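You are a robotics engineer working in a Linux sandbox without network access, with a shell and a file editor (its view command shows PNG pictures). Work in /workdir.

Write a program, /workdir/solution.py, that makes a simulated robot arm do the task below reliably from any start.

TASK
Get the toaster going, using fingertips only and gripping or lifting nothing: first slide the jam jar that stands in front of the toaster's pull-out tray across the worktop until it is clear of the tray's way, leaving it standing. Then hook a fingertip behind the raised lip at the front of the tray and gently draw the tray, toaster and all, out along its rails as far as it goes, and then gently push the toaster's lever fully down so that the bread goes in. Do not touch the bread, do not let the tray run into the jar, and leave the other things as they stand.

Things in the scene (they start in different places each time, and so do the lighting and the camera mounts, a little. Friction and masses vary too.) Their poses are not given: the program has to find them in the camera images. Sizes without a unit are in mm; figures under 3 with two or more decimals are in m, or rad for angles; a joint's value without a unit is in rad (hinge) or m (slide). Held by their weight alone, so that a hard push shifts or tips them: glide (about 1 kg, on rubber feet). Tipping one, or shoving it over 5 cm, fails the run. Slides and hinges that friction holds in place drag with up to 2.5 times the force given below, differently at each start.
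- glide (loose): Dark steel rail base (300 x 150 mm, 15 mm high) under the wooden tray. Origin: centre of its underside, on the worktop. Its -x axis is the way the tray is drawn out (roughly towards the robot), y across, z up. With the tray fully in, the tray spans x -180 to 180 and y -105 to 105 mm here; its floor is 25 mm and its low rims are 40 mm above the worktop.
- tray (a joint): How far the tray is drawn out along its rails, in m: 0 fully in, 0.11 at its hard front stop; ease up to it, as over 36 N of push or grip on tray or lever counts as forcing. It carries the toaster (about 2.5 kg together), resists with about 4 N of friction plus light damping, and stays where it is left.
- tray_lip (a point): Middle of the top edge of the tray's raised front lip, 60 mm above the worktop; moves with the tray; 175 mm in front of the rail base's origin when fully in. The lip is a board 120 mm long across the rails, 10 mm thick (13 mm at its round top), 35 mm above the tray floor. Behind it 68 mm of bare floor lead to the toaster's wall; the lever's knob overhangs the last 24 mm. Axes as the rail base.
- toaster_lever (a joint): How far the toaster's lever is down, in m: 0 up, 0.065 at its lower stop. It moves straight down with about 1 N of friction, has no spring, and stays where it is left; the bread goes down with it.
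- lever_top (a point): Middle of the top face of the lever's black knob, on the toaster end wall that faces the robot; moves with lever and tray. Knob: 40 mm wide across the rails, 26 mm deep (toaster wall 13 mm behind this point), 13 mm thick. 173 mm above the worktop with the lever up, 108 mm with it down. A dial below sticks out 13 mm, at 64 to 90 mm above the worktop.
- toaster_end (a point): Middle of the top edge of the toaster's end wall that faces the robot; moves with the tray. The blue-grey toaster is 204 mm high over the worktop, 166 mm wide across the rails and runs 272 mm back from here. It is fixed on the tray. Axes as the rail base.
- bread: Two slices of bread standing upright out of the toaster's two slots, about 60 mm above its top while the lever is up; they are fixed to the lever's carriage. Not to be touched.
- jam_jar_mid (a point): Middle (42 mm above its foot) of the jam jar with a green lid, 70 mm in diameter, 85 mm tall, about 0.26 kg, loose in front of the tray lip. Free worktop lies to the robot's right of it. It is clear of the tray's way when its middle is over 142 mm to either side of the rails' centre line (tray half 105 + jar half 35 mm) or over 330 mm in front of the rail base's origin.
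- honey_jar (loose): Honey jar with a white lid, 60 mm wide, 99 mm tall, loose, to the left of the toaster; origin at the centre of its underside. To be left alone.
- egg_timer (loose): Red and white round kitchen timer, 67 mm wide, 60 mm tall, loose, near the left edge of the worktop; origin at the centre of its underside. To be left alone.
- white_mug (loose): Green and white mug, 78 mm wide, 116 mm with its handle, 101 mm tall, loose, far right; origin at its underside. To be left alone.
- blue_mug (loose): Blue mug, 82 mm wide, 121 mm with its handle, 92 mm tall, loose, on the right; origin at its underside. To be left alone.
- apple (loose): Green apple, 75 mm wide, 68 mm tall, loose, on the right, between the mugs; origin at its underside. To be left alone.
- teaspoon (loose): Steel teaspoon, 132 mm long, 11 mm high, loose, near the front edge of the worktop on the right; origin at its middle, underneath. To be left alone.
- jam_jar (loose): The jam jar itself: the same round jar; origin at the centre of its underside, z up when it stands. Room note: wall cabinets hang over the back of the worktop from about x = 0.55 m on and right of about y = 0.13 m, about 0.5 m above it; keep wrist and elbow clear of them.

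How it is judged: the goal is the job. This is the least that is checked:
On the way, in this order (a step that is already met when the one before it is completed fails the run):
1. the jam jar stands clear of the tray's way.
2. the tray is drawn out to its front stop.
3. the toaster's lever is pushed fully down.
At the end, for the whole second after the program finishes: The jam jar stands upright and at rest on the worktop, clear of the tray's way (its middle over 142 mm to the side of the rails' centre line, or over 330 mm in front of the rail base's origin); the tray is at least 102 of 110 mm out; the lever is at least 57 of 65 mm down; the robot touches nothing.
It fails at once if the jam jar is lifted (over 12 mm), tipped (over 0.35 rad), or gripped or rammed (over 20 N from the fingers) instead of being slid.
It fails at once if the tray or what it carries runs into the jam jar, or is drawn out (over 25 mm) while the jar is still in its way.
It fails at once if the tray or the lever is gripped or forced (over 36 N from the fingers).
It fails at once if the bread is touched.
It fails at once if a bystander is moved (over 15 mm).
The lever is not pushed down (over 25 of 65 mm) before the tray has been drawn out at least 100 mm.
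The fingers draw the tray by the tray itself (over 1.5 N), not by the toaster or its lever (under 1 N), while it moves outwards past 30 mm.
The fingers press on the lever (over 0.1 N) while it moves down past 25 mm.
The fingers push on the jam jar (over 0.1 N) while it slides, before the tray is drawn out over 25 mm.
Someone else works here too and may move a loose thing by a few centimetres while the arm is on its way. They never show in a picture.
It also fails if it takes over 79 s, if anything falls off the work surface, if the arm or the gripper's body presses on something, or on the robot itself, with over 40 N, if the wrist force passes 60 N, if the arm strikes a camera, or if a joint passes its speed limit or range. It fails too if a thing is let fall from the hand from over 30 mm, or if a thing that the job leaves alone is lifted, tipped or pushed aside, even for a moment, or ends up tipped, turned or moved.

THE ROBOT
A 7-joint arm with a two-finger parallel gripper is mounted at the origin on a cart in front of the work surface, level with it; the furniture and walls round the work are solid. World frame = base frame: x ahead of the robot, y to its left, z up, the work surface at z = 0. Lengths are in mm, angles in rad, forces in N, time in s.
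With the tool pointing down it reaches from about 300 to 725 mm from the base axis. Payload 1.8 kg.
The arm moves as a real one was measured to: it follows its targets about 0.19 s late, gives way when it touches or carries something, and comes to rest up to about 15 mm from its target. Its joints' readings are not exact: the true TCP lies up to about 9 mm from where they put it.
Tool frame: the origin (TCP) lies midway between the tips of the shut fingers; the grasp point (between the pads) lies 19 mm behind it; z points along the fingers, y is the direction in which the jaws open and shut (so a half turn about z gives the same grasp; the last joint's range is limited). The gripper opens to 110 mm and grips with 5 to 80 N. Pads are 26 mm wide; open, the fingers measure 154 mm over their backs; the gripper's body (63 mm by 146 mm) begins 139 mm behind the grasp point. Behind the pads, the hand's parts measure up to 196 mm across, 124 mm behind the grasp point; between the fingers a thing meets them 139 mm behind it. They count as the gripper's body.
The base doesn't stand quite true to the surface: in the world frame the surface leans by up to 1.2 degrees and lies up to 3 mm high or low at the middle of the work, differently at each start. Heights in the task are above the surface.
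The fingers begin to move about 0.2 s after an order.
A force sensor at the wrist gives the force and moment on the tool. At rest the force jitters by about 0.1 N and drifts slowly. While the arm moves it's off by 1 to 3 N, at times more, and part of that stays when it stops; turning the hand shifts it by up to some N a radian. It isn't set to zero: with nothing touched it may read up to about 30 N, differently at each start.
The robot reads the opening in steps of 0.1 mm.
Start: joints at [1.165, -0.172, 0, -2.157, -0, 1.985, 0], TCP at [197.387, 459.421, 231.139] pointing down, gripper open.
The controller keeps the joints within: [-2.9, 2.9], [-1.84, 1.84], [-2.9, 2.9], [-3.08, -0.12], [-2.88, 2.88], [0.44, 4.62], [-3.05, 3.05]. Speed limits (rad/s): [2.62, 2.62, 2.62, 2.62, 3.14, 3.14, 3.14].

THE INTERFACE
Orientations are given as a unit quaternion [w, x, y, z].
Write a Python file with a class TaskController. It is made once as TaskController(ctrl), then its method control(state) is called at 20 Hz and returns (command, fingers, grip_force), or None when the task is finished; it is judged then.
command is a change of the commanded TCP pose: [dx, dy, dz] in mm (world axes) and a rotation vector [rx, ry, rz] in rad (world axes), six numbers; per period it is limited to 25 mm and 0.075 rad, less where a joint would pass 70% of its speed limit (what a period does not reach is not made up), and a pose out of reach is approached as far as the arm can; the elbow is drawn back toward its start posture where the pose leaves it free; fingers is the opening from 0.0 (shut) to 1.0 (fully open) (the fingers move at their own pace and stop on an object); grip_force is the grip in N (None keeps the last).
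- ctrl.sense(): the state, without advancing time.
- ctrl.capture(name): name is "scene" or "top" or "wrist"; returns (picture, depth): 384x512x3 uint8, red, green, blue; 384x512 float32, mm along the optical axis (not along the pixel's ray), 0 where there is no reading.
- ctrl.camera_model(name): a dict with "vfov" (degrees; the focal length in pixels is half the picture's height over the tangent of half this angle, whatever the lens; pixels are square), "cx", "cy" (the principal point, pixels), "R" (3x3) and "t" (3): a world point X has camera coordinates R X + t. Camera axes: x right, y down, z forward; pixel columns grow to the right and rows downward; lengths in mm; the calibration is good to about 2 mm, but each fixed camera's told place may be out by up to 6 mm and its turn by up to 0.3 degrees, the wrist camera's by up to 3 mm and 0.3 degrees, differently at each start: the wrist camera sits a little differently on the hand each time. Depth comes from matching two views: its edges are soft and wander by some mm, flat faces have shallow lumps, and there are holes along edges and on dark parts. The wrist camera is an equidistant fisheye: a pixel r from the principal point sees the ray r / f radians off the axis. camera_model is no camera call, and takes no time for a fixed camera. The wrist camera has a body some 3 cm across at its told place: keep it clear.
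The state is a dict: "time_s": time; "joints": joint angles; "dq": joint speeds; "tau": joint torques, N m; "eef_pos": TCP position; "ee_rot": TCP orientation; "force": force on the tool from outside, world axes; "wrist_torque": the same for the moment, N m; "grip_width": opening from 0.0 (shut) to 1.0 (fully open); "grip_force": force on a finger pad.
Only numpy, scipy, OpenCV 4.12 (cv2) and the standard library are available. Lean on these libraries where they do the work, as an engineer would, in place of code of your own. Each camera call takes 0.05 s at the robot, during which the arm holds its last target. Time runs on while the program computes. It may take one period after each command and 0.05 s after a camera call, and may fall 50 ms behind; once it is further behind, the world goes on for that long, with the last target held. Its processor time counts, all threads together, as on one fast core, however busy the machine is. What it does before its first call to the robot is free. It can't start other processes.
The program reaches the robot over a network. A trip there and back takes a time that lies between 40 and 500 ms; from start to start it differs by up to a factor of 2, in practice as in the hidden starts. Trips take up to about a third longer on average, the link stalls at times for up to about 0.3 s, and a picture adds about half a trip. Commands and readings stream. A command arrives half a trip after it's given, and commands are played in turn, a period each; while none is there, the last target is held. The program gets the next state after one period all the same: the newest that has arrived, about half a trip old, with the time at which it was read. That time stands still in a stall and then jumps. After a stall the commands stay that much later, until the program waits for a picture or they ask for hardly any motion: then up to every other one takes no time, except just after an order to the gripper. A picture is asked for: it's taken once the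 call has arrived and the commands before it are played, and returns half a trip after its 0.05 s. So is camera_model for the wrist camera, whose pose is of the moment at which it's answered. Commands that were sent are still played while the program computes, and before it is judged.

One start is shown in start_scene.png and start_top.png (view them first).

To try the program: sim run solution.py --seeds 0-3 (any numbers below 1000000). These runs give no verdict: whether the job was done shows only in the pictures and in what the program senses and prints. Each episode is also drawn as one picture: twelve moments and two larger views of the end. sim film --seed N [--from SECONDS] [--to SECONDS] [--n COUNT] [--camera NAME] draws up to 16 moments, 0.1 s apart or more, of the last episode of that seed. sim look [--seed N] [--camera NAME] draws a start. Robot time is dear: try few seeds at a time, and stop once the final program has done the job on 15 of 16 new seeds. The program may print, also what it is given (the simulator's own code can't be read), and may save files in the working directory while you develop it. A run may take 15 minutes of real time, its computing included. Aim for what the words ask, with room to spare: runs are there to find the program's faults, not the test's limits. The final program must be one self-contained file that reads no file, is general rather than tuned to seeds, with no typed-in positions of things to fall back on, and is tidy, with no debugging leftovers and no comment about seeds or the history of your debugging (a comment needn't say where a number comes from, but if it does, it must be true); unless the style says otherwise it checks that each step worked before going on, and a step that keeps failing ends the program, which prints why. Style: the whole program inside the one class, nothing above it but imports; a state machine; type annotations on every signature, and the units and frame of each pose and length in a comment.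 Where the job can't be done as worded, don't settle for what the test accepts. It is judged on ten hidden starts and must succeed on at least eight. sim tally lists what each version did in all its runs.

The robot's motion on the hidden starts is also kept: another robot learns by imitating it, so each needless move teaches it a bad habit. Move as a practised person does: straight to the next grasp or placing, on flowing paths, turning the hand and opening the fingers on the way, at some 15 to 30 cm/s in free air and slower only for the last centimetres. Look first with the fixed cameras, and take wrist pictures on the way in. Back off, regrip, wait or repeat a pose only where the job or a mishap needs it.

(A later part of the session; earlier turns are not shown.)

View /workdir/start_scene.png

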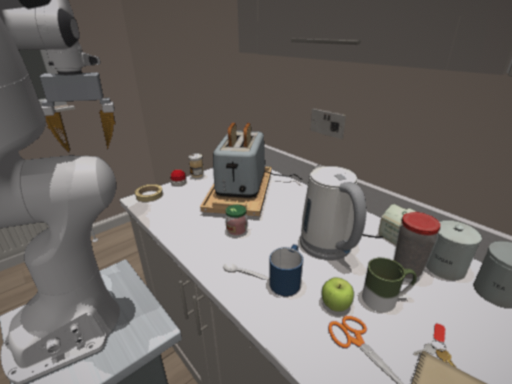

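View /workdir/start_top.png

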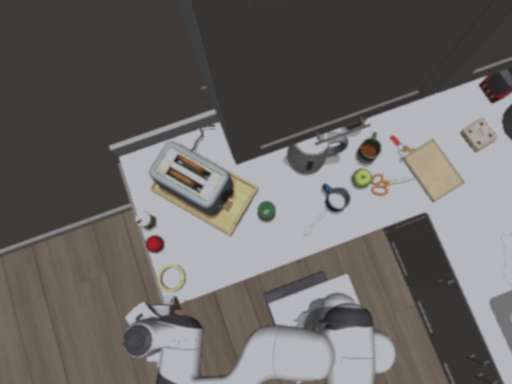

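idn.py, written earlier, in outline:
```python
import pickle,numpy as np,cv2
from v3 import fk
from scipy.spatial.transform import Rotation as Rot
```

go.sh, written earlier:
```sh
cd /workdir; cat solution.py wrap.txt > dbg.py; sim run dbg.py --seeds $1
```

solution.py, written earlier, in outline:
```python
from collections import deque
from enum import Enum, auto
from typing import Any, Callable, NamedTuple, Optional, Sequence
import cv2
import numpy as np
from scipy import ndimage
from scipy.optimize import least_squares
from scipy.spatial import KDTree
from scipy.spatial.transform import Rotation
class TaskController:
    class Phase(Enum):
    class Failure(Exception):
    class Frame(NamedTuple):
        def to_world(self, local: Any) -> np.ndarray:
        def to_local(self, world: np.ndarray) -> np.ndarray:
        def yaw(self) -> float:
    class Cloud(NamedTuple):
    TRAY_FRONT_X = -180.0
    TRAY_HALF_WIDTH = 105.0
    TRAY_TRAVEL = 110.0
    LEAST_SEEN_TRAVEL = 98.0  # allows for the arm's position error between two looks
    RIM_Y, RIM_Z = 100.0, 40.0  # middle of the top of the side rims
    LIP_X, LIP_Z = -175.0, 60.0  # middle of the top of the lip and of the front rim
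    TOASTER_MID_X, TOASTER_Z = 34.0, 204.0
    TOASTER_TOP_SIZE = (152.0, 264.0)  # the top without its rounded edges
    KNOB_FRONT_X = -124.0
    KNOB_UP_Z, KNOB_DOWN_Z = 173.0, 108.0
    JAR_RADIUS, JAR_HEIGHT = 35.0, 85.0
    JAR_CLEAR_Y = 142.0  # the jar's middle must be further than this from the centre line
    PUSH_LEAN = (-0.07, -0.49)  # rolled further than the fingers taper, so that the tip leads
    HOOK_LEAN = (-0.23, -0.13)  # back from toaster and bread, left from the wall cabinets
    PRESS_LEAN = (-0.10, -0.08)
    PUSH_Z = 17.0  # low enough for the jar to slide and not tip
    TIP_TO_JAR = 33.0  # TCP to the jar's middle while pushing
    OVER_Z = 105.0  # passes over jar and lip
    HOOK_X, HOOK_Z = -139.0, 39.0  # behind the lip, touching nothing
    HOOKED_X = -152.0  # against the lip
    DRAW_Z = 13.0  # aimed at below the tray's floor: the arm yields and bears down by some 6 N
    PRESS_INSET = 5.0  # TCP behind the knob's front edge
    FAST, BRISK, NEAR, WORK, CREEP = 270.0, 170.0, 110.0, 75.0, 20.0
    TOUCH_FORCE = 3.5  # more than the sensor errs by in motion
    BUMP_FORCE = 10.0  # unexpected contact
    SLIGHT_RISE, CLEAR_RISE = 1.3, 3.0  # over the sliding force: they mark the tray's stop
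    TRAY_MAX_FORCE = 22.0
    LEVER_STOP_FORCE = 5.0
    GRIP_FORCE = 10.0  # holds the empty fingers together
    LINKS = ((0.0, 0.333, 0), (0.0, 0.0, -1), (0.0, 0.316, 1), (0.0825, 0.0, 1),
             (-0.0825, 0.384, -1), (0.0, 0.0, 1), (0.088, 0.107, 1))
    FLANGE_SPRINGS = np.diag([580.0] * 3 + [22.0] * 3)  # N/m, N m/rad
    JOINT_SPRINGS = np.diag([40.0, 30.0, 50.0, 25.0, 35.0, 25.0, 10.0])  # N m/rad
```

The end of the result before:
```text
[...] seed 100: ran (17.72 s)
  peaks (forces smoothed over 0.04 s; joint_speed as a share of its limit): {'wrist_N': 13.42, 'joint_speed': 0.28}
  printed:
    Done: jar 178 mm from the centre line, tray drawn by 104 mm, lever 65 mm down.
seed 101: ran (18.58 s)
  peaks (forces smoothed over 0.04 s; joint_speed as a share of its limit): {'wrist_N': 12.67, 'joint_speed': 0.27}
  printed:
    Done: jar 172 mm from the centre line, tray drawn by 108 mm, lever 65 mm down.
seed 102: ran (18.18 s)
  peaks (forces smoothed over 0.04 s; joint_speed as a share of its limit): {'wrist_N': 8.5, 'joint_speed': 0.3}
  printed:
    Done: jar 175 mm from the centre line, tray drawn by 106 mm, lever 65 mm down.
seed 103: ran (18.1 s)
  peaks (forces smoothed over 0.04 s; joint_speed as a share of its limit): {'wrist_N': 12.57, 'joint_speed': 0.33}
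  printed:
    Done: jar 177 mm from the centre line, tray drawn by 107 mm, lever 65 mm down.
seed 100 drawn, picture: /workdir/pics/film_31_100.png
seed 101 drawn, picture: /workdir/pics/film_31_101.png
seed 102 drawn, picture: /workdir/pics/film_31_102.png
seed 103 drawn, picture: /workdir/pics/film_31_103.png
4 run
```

```bash
cd /workdir; sim film --seed 100 --from 0 --to 17.6 --n 2 --camera top; python3 -c "
import cv2,glob,os
f=max(glob.glob('pics/part*'),key=os.path.getmtime);print(f,cv2.imread(f).shape)"
```

View /workdir/pics/film_31_100.png

```text
picture: /workdir/pics/part_1_100.png
pics/part_1_100.png (450, 1200, 3)
```

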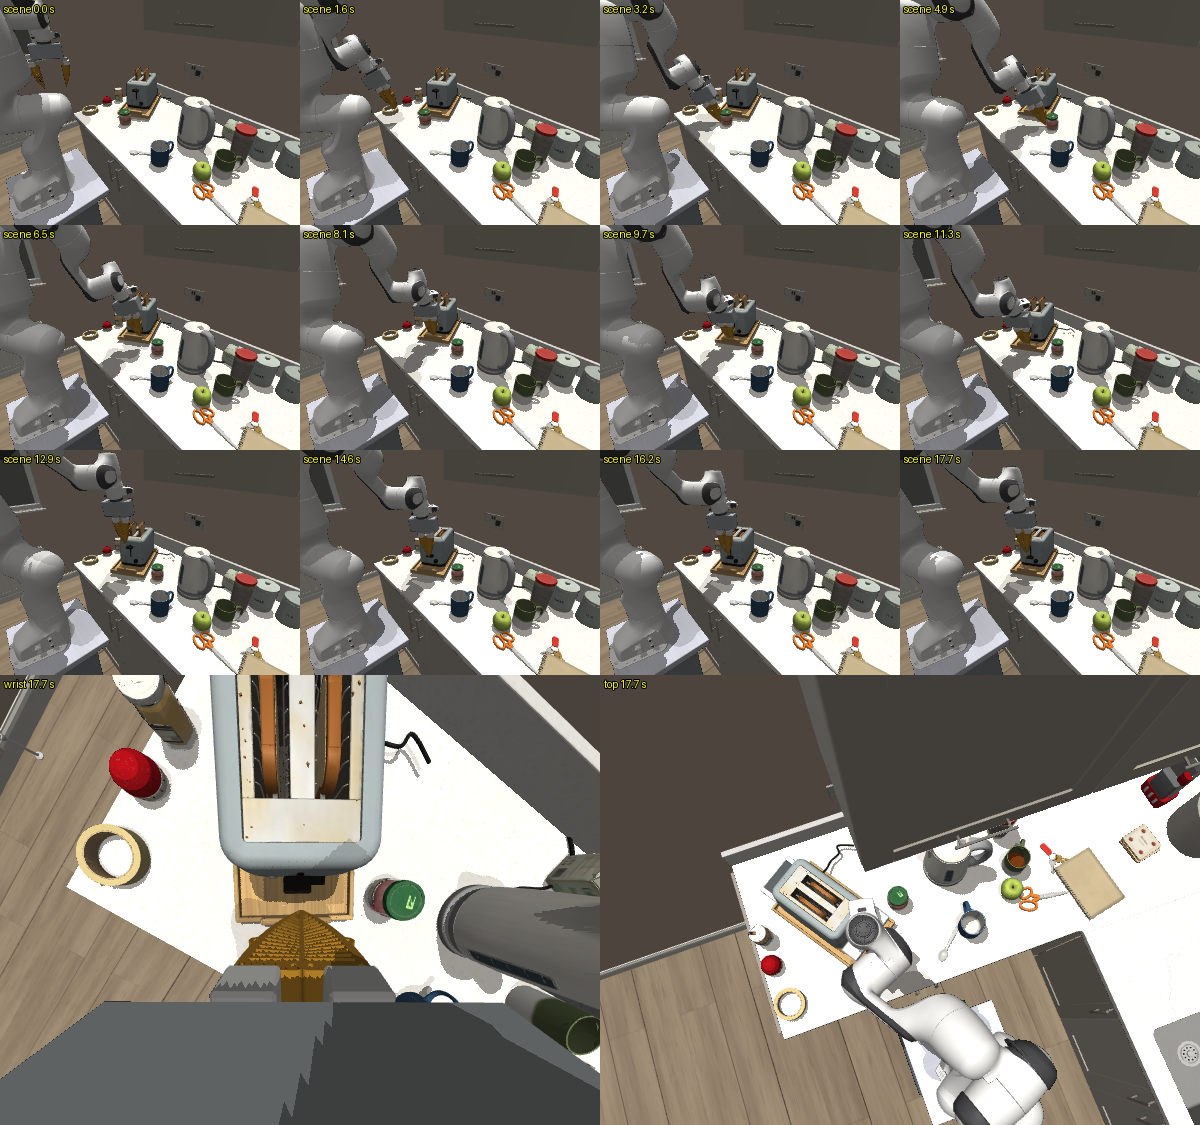

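```bash
cd /workdir; python3 -c "
import cv2,numpy as np
im=cv2.imread('pics/part_1_100.png');a=im[140:320,130:310];b=im[140:320,730:910]
cv2.imwrite('z.png',np.hstack([cv2.resize(x,None,fx=5,fy=5,interpolation=cv2.INTER_CUBIC) for x in(a,b)]))"
```

View /workdir/z.png

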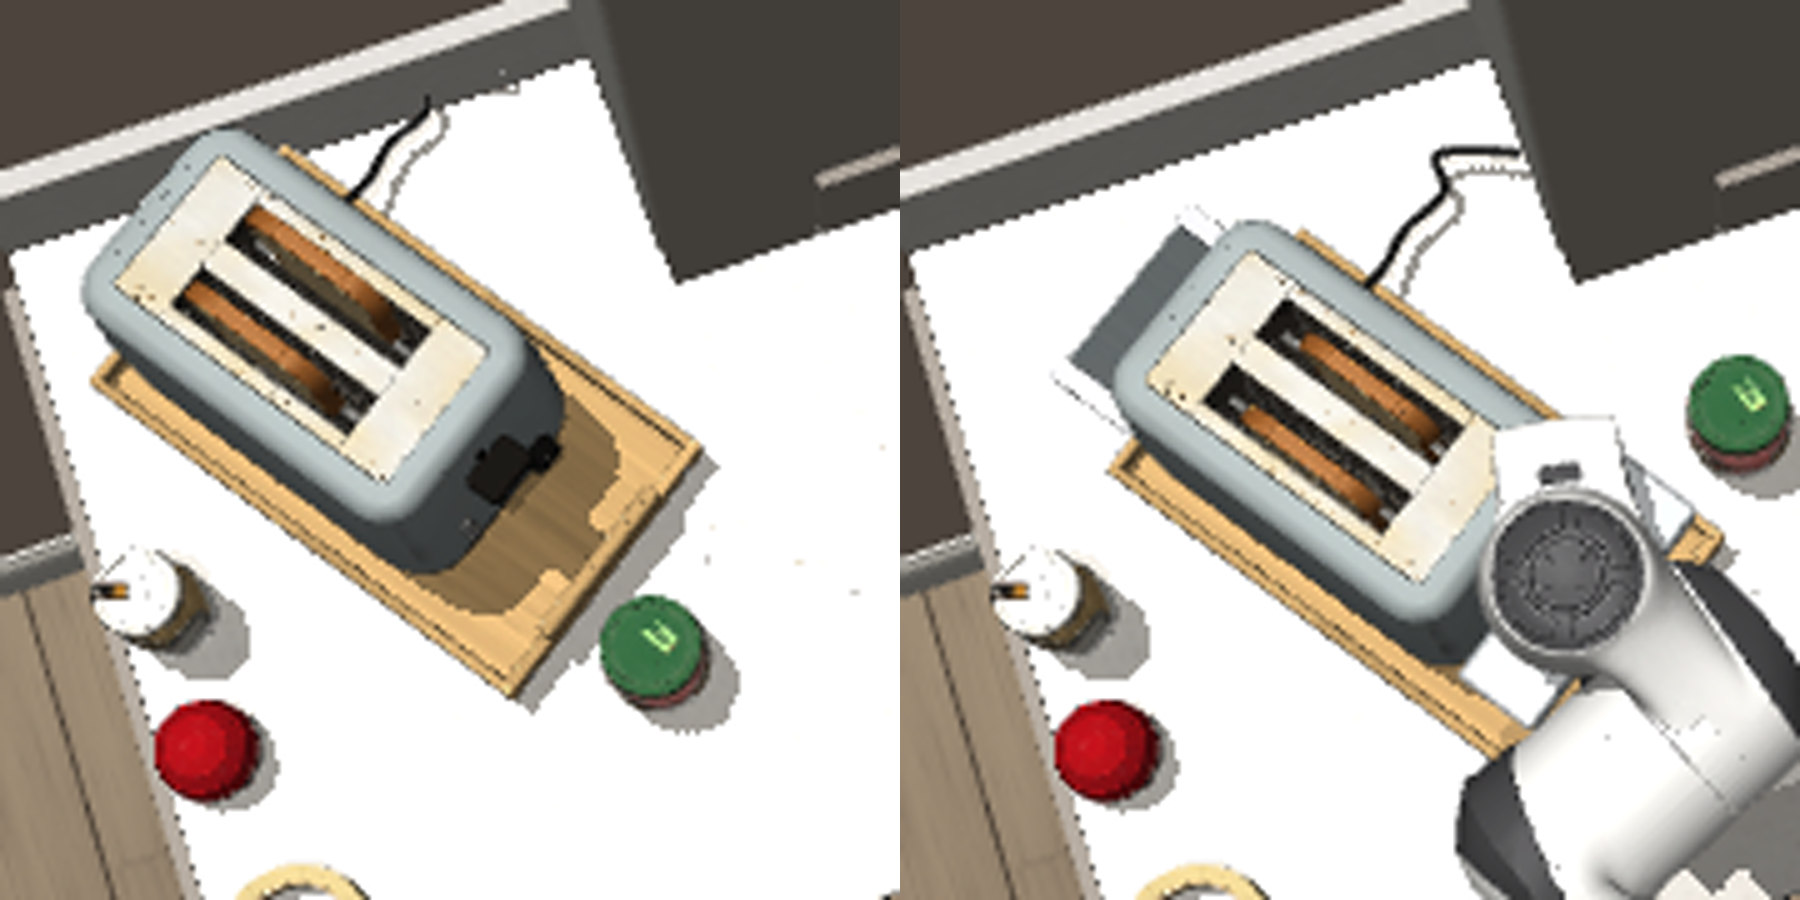

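```bash
cd /workdir; sim run solution.py --seeds 104-109 | grep -v -e printed -e drawn,
```

```text
seed 104: ran (17.79 s, 0.05 s of it while the program computed)
  peaks (forces smoothed over 0.04 s; joint_speed as a share of its limit): {'wrist_N': 12.54, 'joint_speed': 0.27}
    Done: jar 171 mm from the centre line, tray drawn by 106 mm, lever 65 mm down.
seed 105: ran (18.09 s)
  peaks (forces smoothed over 0.04 s; joint_speed as a share of its limit): {'wrist_N': 9.53, 'joint_speed': 0.24}
    Done: jar 174 mm from the centre line, tray drawn by 109 mm, lever 65 mm down.
seed 106: ran (19.24 s, 0.05 s of it while the program computed)
  peaks (forces smoothed over 0.04 s; joint_speed as a share of its limit): {'wrist_N': 14.78, 'joint_speed': 0.27}
    Done: jar 176 mm from the centre line, tray drawn by 110 mm, lever 65 mm down.
seed 107: ran (18.02 s, 0.05 s of it while the program computed)
  peaks (forces smoothed over 0.04 s; joint_speed as a share of its limit): {'wrist_N': 13.56, 'joint_speed': 0.29}
    Done: jar 174 mm from the centre line, tray drawn by 108 mm, lever 65 mm down.
seed 108: ran (18.53 s)
  peaks (forces smoothed over 0.04 s; joint_speed as a share of its limit): {'wrist_N': 11.21, 'joint_speed': 0.24}
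    Done: jar 167 mm from the centre line, tray drawn by 110 mm, lever 66 mm down.
seed 109: ran (18.07 s)
  peaks (forces smoothed over 0.04 s; joint_speed as a share of its limit): {'wrist_N': 11.42, 'joint_speed': 0.24}
    Done: jar 177 mm from the centre line, tray drawn by 106 mm, lever 65 mm down.
6 run
```

```bash
cd /workdir; sim run solution.py --seeds 110-115 | grep -v -e printed -e drawn,; python3 - <<'E'
import cv2,glob,numpy as np
o=[]
for s in range(100,116):
    im=cv2.imread(glob.glob('pics/film_*_%d.png'%s)[0]);w=cv2.resize(im[675:1050,:600],(400,250),interpolation=cv2.INTER_AREA);cv2.putText(w,str(s),(5,240),0,.7,(0,255,255),2);o.append(w)
cv2.imwrite('z.png',np.vstack([np.hstack(o[i:i+4]) for i in range(0,16,4)]))
E
sim tally | tail -15
```

View /workdir/z.png

```text
seed 110: ran (18.26 s)
  peaks (forces smoothed over 0.04 s; joint_speed as a share of its limit): {'wrist_N': 10.39, 'joint_speed': 0.24}
    Done: jar 178 mm from the centre line, tray drawn by 110 mm, lever 65 mm down.
seed 111: ran (18.37 s)
  peaks (forces smoothed over 0.04 s; joint_speed as a share of its limit): {'wrist_N': 14.13, 'joint_speed': 0.33}
    Done: jar 174 mm from the centre line, tray drawn by 112 mm, lever 65 mm down.
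seed 112: ran (18.78 s)
  peaks (forces smoothed over 0.04 s; joint_speed as a share of its limit): {'wrist_N': 10.59, 'joint_speed': 0.37}
    Done: jar 177 mm from the centre line, tray drawn by 110 mm, lever 65 mm down.
seed 113: ran (18.41 s)
  peaks (forces smoothed over 0.04 s; joint_speed as a share of its limit): {'wrist_N': 11.94, 'joint_speed': 0.25}
    Done: jar 177 mm from the centre line, tray drawn by 105 mm, lever 64 mm down.
seed 114: ran (17.93 s)
  peaks (forces smoothed over 0.04 s; joint_speed as a share of its limit): {'wrist_N': 13.18, 'joint_speed': 0.36}
    Done: jar 169 mm from the centre line, tray drawn by 113 mm, lever 65 mm down.
seed 115: ran (17.91 s)
  peaks (forces smoothed over 0.04 s; joint_speed as a share of its limit): {'wrist_N': 13.06, 'joint_speed': 0.37}
    Done: jar 171 mm from the centre line, tray drawn by 106 mm, lever 65 mm down.
6 run
version 1, probe.py: 6 runs, on seeds 0-5; peak wrist force 0 N, highest fall 0 mm, largest shift of a thing to be left alone 0 mm
version 2, probe2.py: 2 runs, on seeds 1-2; peak wrist force 2 N, highest fall 0 mm, largest shift of a thing to be left alone 0 mm
version 3, dbg.py: 1 runs, on seeds 1; peak wrist force 16 N, highest fall 0 mm, largest shift of a thing to be left alone 0 mm
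version 4, dbg.py: 1 runs, on seeds 1; peak wrist force 12 N, highest fall 0 mm, largest shift of a thing to be left alone 0 mm
version 5, dbg.py: 4 runs, on seeds 2-5; peak wrist force 13 N, highest fall 0 mm, largest shift of a thing to be left alone 0 mm
version 6, dbg.py: 2 runs, on seeds 4-5; peak wrist force 13 N, highest fall 0 mm, largest shift of a thing to be left alone 0 mm
version 7, dbg.py: 5 runs, on seeds 6-10; peak wrist force 13 N, highest fall 0 mm, largest shift of a thing to be left alone 0 mm
version 8, dbg_a.py: 1 runs, on seeds 11; peak wrist force 16 N, highest fall 0 mm, largest shift of a thing to be left alone 0 mm
version 9, dbg_b.py: 1 runs, on seeds 12; peak wrist force 13 N, highest fall 0 mm, largest shift of a thing to be left alone 0 mm
version 10, dbg_m.py: 3 runs, on seeds 12-14; peak wrist force 13 N, highest fall 0 mm, largest shift of a thing to be left alone 0 mm
version 11, dbg_b.py: 1 runs, on seeds 15; peak wrist force 12 N, highest fall 0 mm, largest shift of a thing to be left alone 0 mm
version 12, solution.py as it stands: 16 runs, on seeds 100-115; peak wrist force 15 N, highest fall 0 mm, largest shift of a thing to be left alone 0 mm
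```

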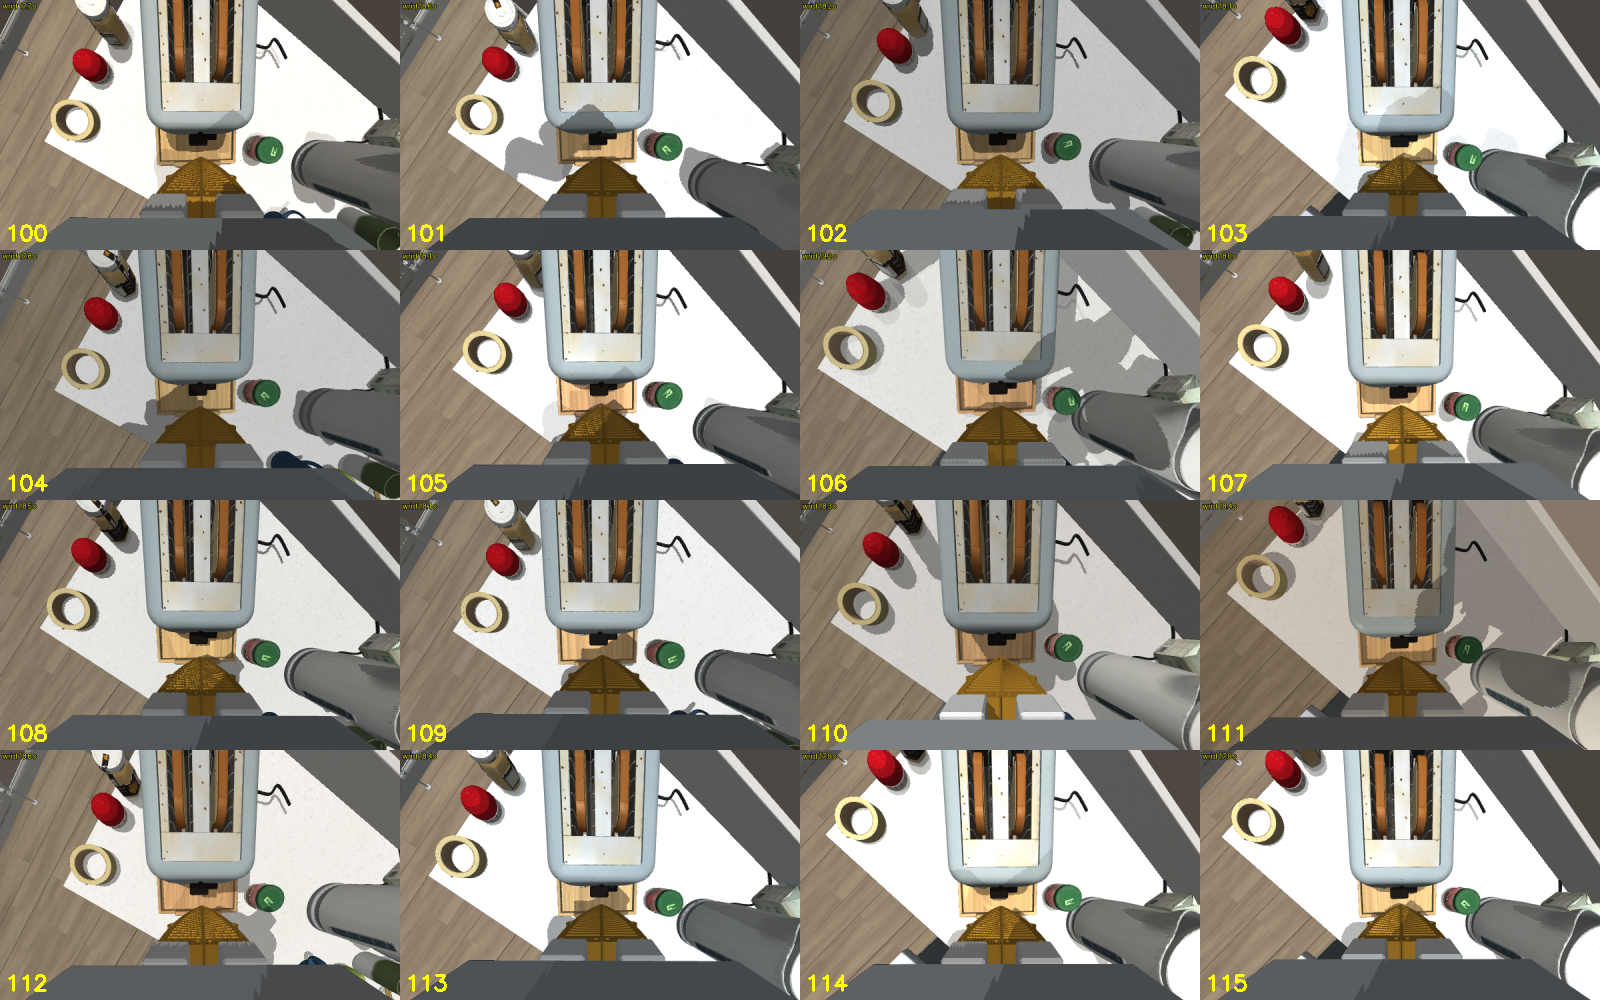

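```bash
cd /workdir; python3 - <<'E'
import pickle,numpy as np
from solution import TaskController as T
from idn import kin
from scipy.spatial import KDTree
p0=pickle.load(open('data/p3_1695.pkl','rb'))
class C:
    def sense(s): return p0['st']
    def camera_model(s,n): return p0[n+'_m']
for k in [4496,2835,7248]:
    D=pickle.load(open('data/r%d.pkl'%k,'rb'));t=T(C())
    ph,im,dp,o,ax=[p for p in D['pics'] if p[0]=='PRESS_LEVER'][0]
    t._capture=lambda n:(im,dp,T.Frame(o,ax));P=t._look().points;B=P[(P[:,2]>222)&(P[:,2]<285)&(np.linalg.norm(P[:,:2]-o[:2],axis=1)<300)&((P[:,:2]-o[:2])@[.75,.66]>40)&(abs((P[:,:2]-o[:2])@[-.66,.75])<70)]
    tree=KDTree(B);L=[l for l in D['log'] if l['ph'] in('UNHOOK','PRESS_LEVER')][-38:]
    d=[]
    for l in L:
        p,R,_=kin(l['q']);d.append([tree.query(p+R.apply(v))[0] for v in([73,-2,-221],[31,0,-158],[12,0,0])])
    print(k,len(B),'camera centre / body edge / tip to bread, mm',np.min(d,0).round())
E
mkdir -p /tmp/scratch; mv data *.txt go.sh z.png o.png m_*.png __pycache__ $(ls *.py | grep -v '^solution.py$') /tmp/scratch/; ls; sim tally | tail -1
```

```text
4496 452 camera centre / body edge / tip to bread, mm [107. 125. 141.]
2835 486 camera centre / body edge / tip to bread, mm [108. 127. 144.]
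7248 431 camera centre / body edge / tip to bread, mm [105. 124. 144.]
pics
solution.py
start_scene.png
start_top.png
version 12, solution.py as it stands: 16 runs, on seeds 100-115; peak wrist force 15 N, highest fall 0 mm, largest shift of a thing to be left alone 0 mm
mv: cannot stat '__pycache__': No such file or directory
```

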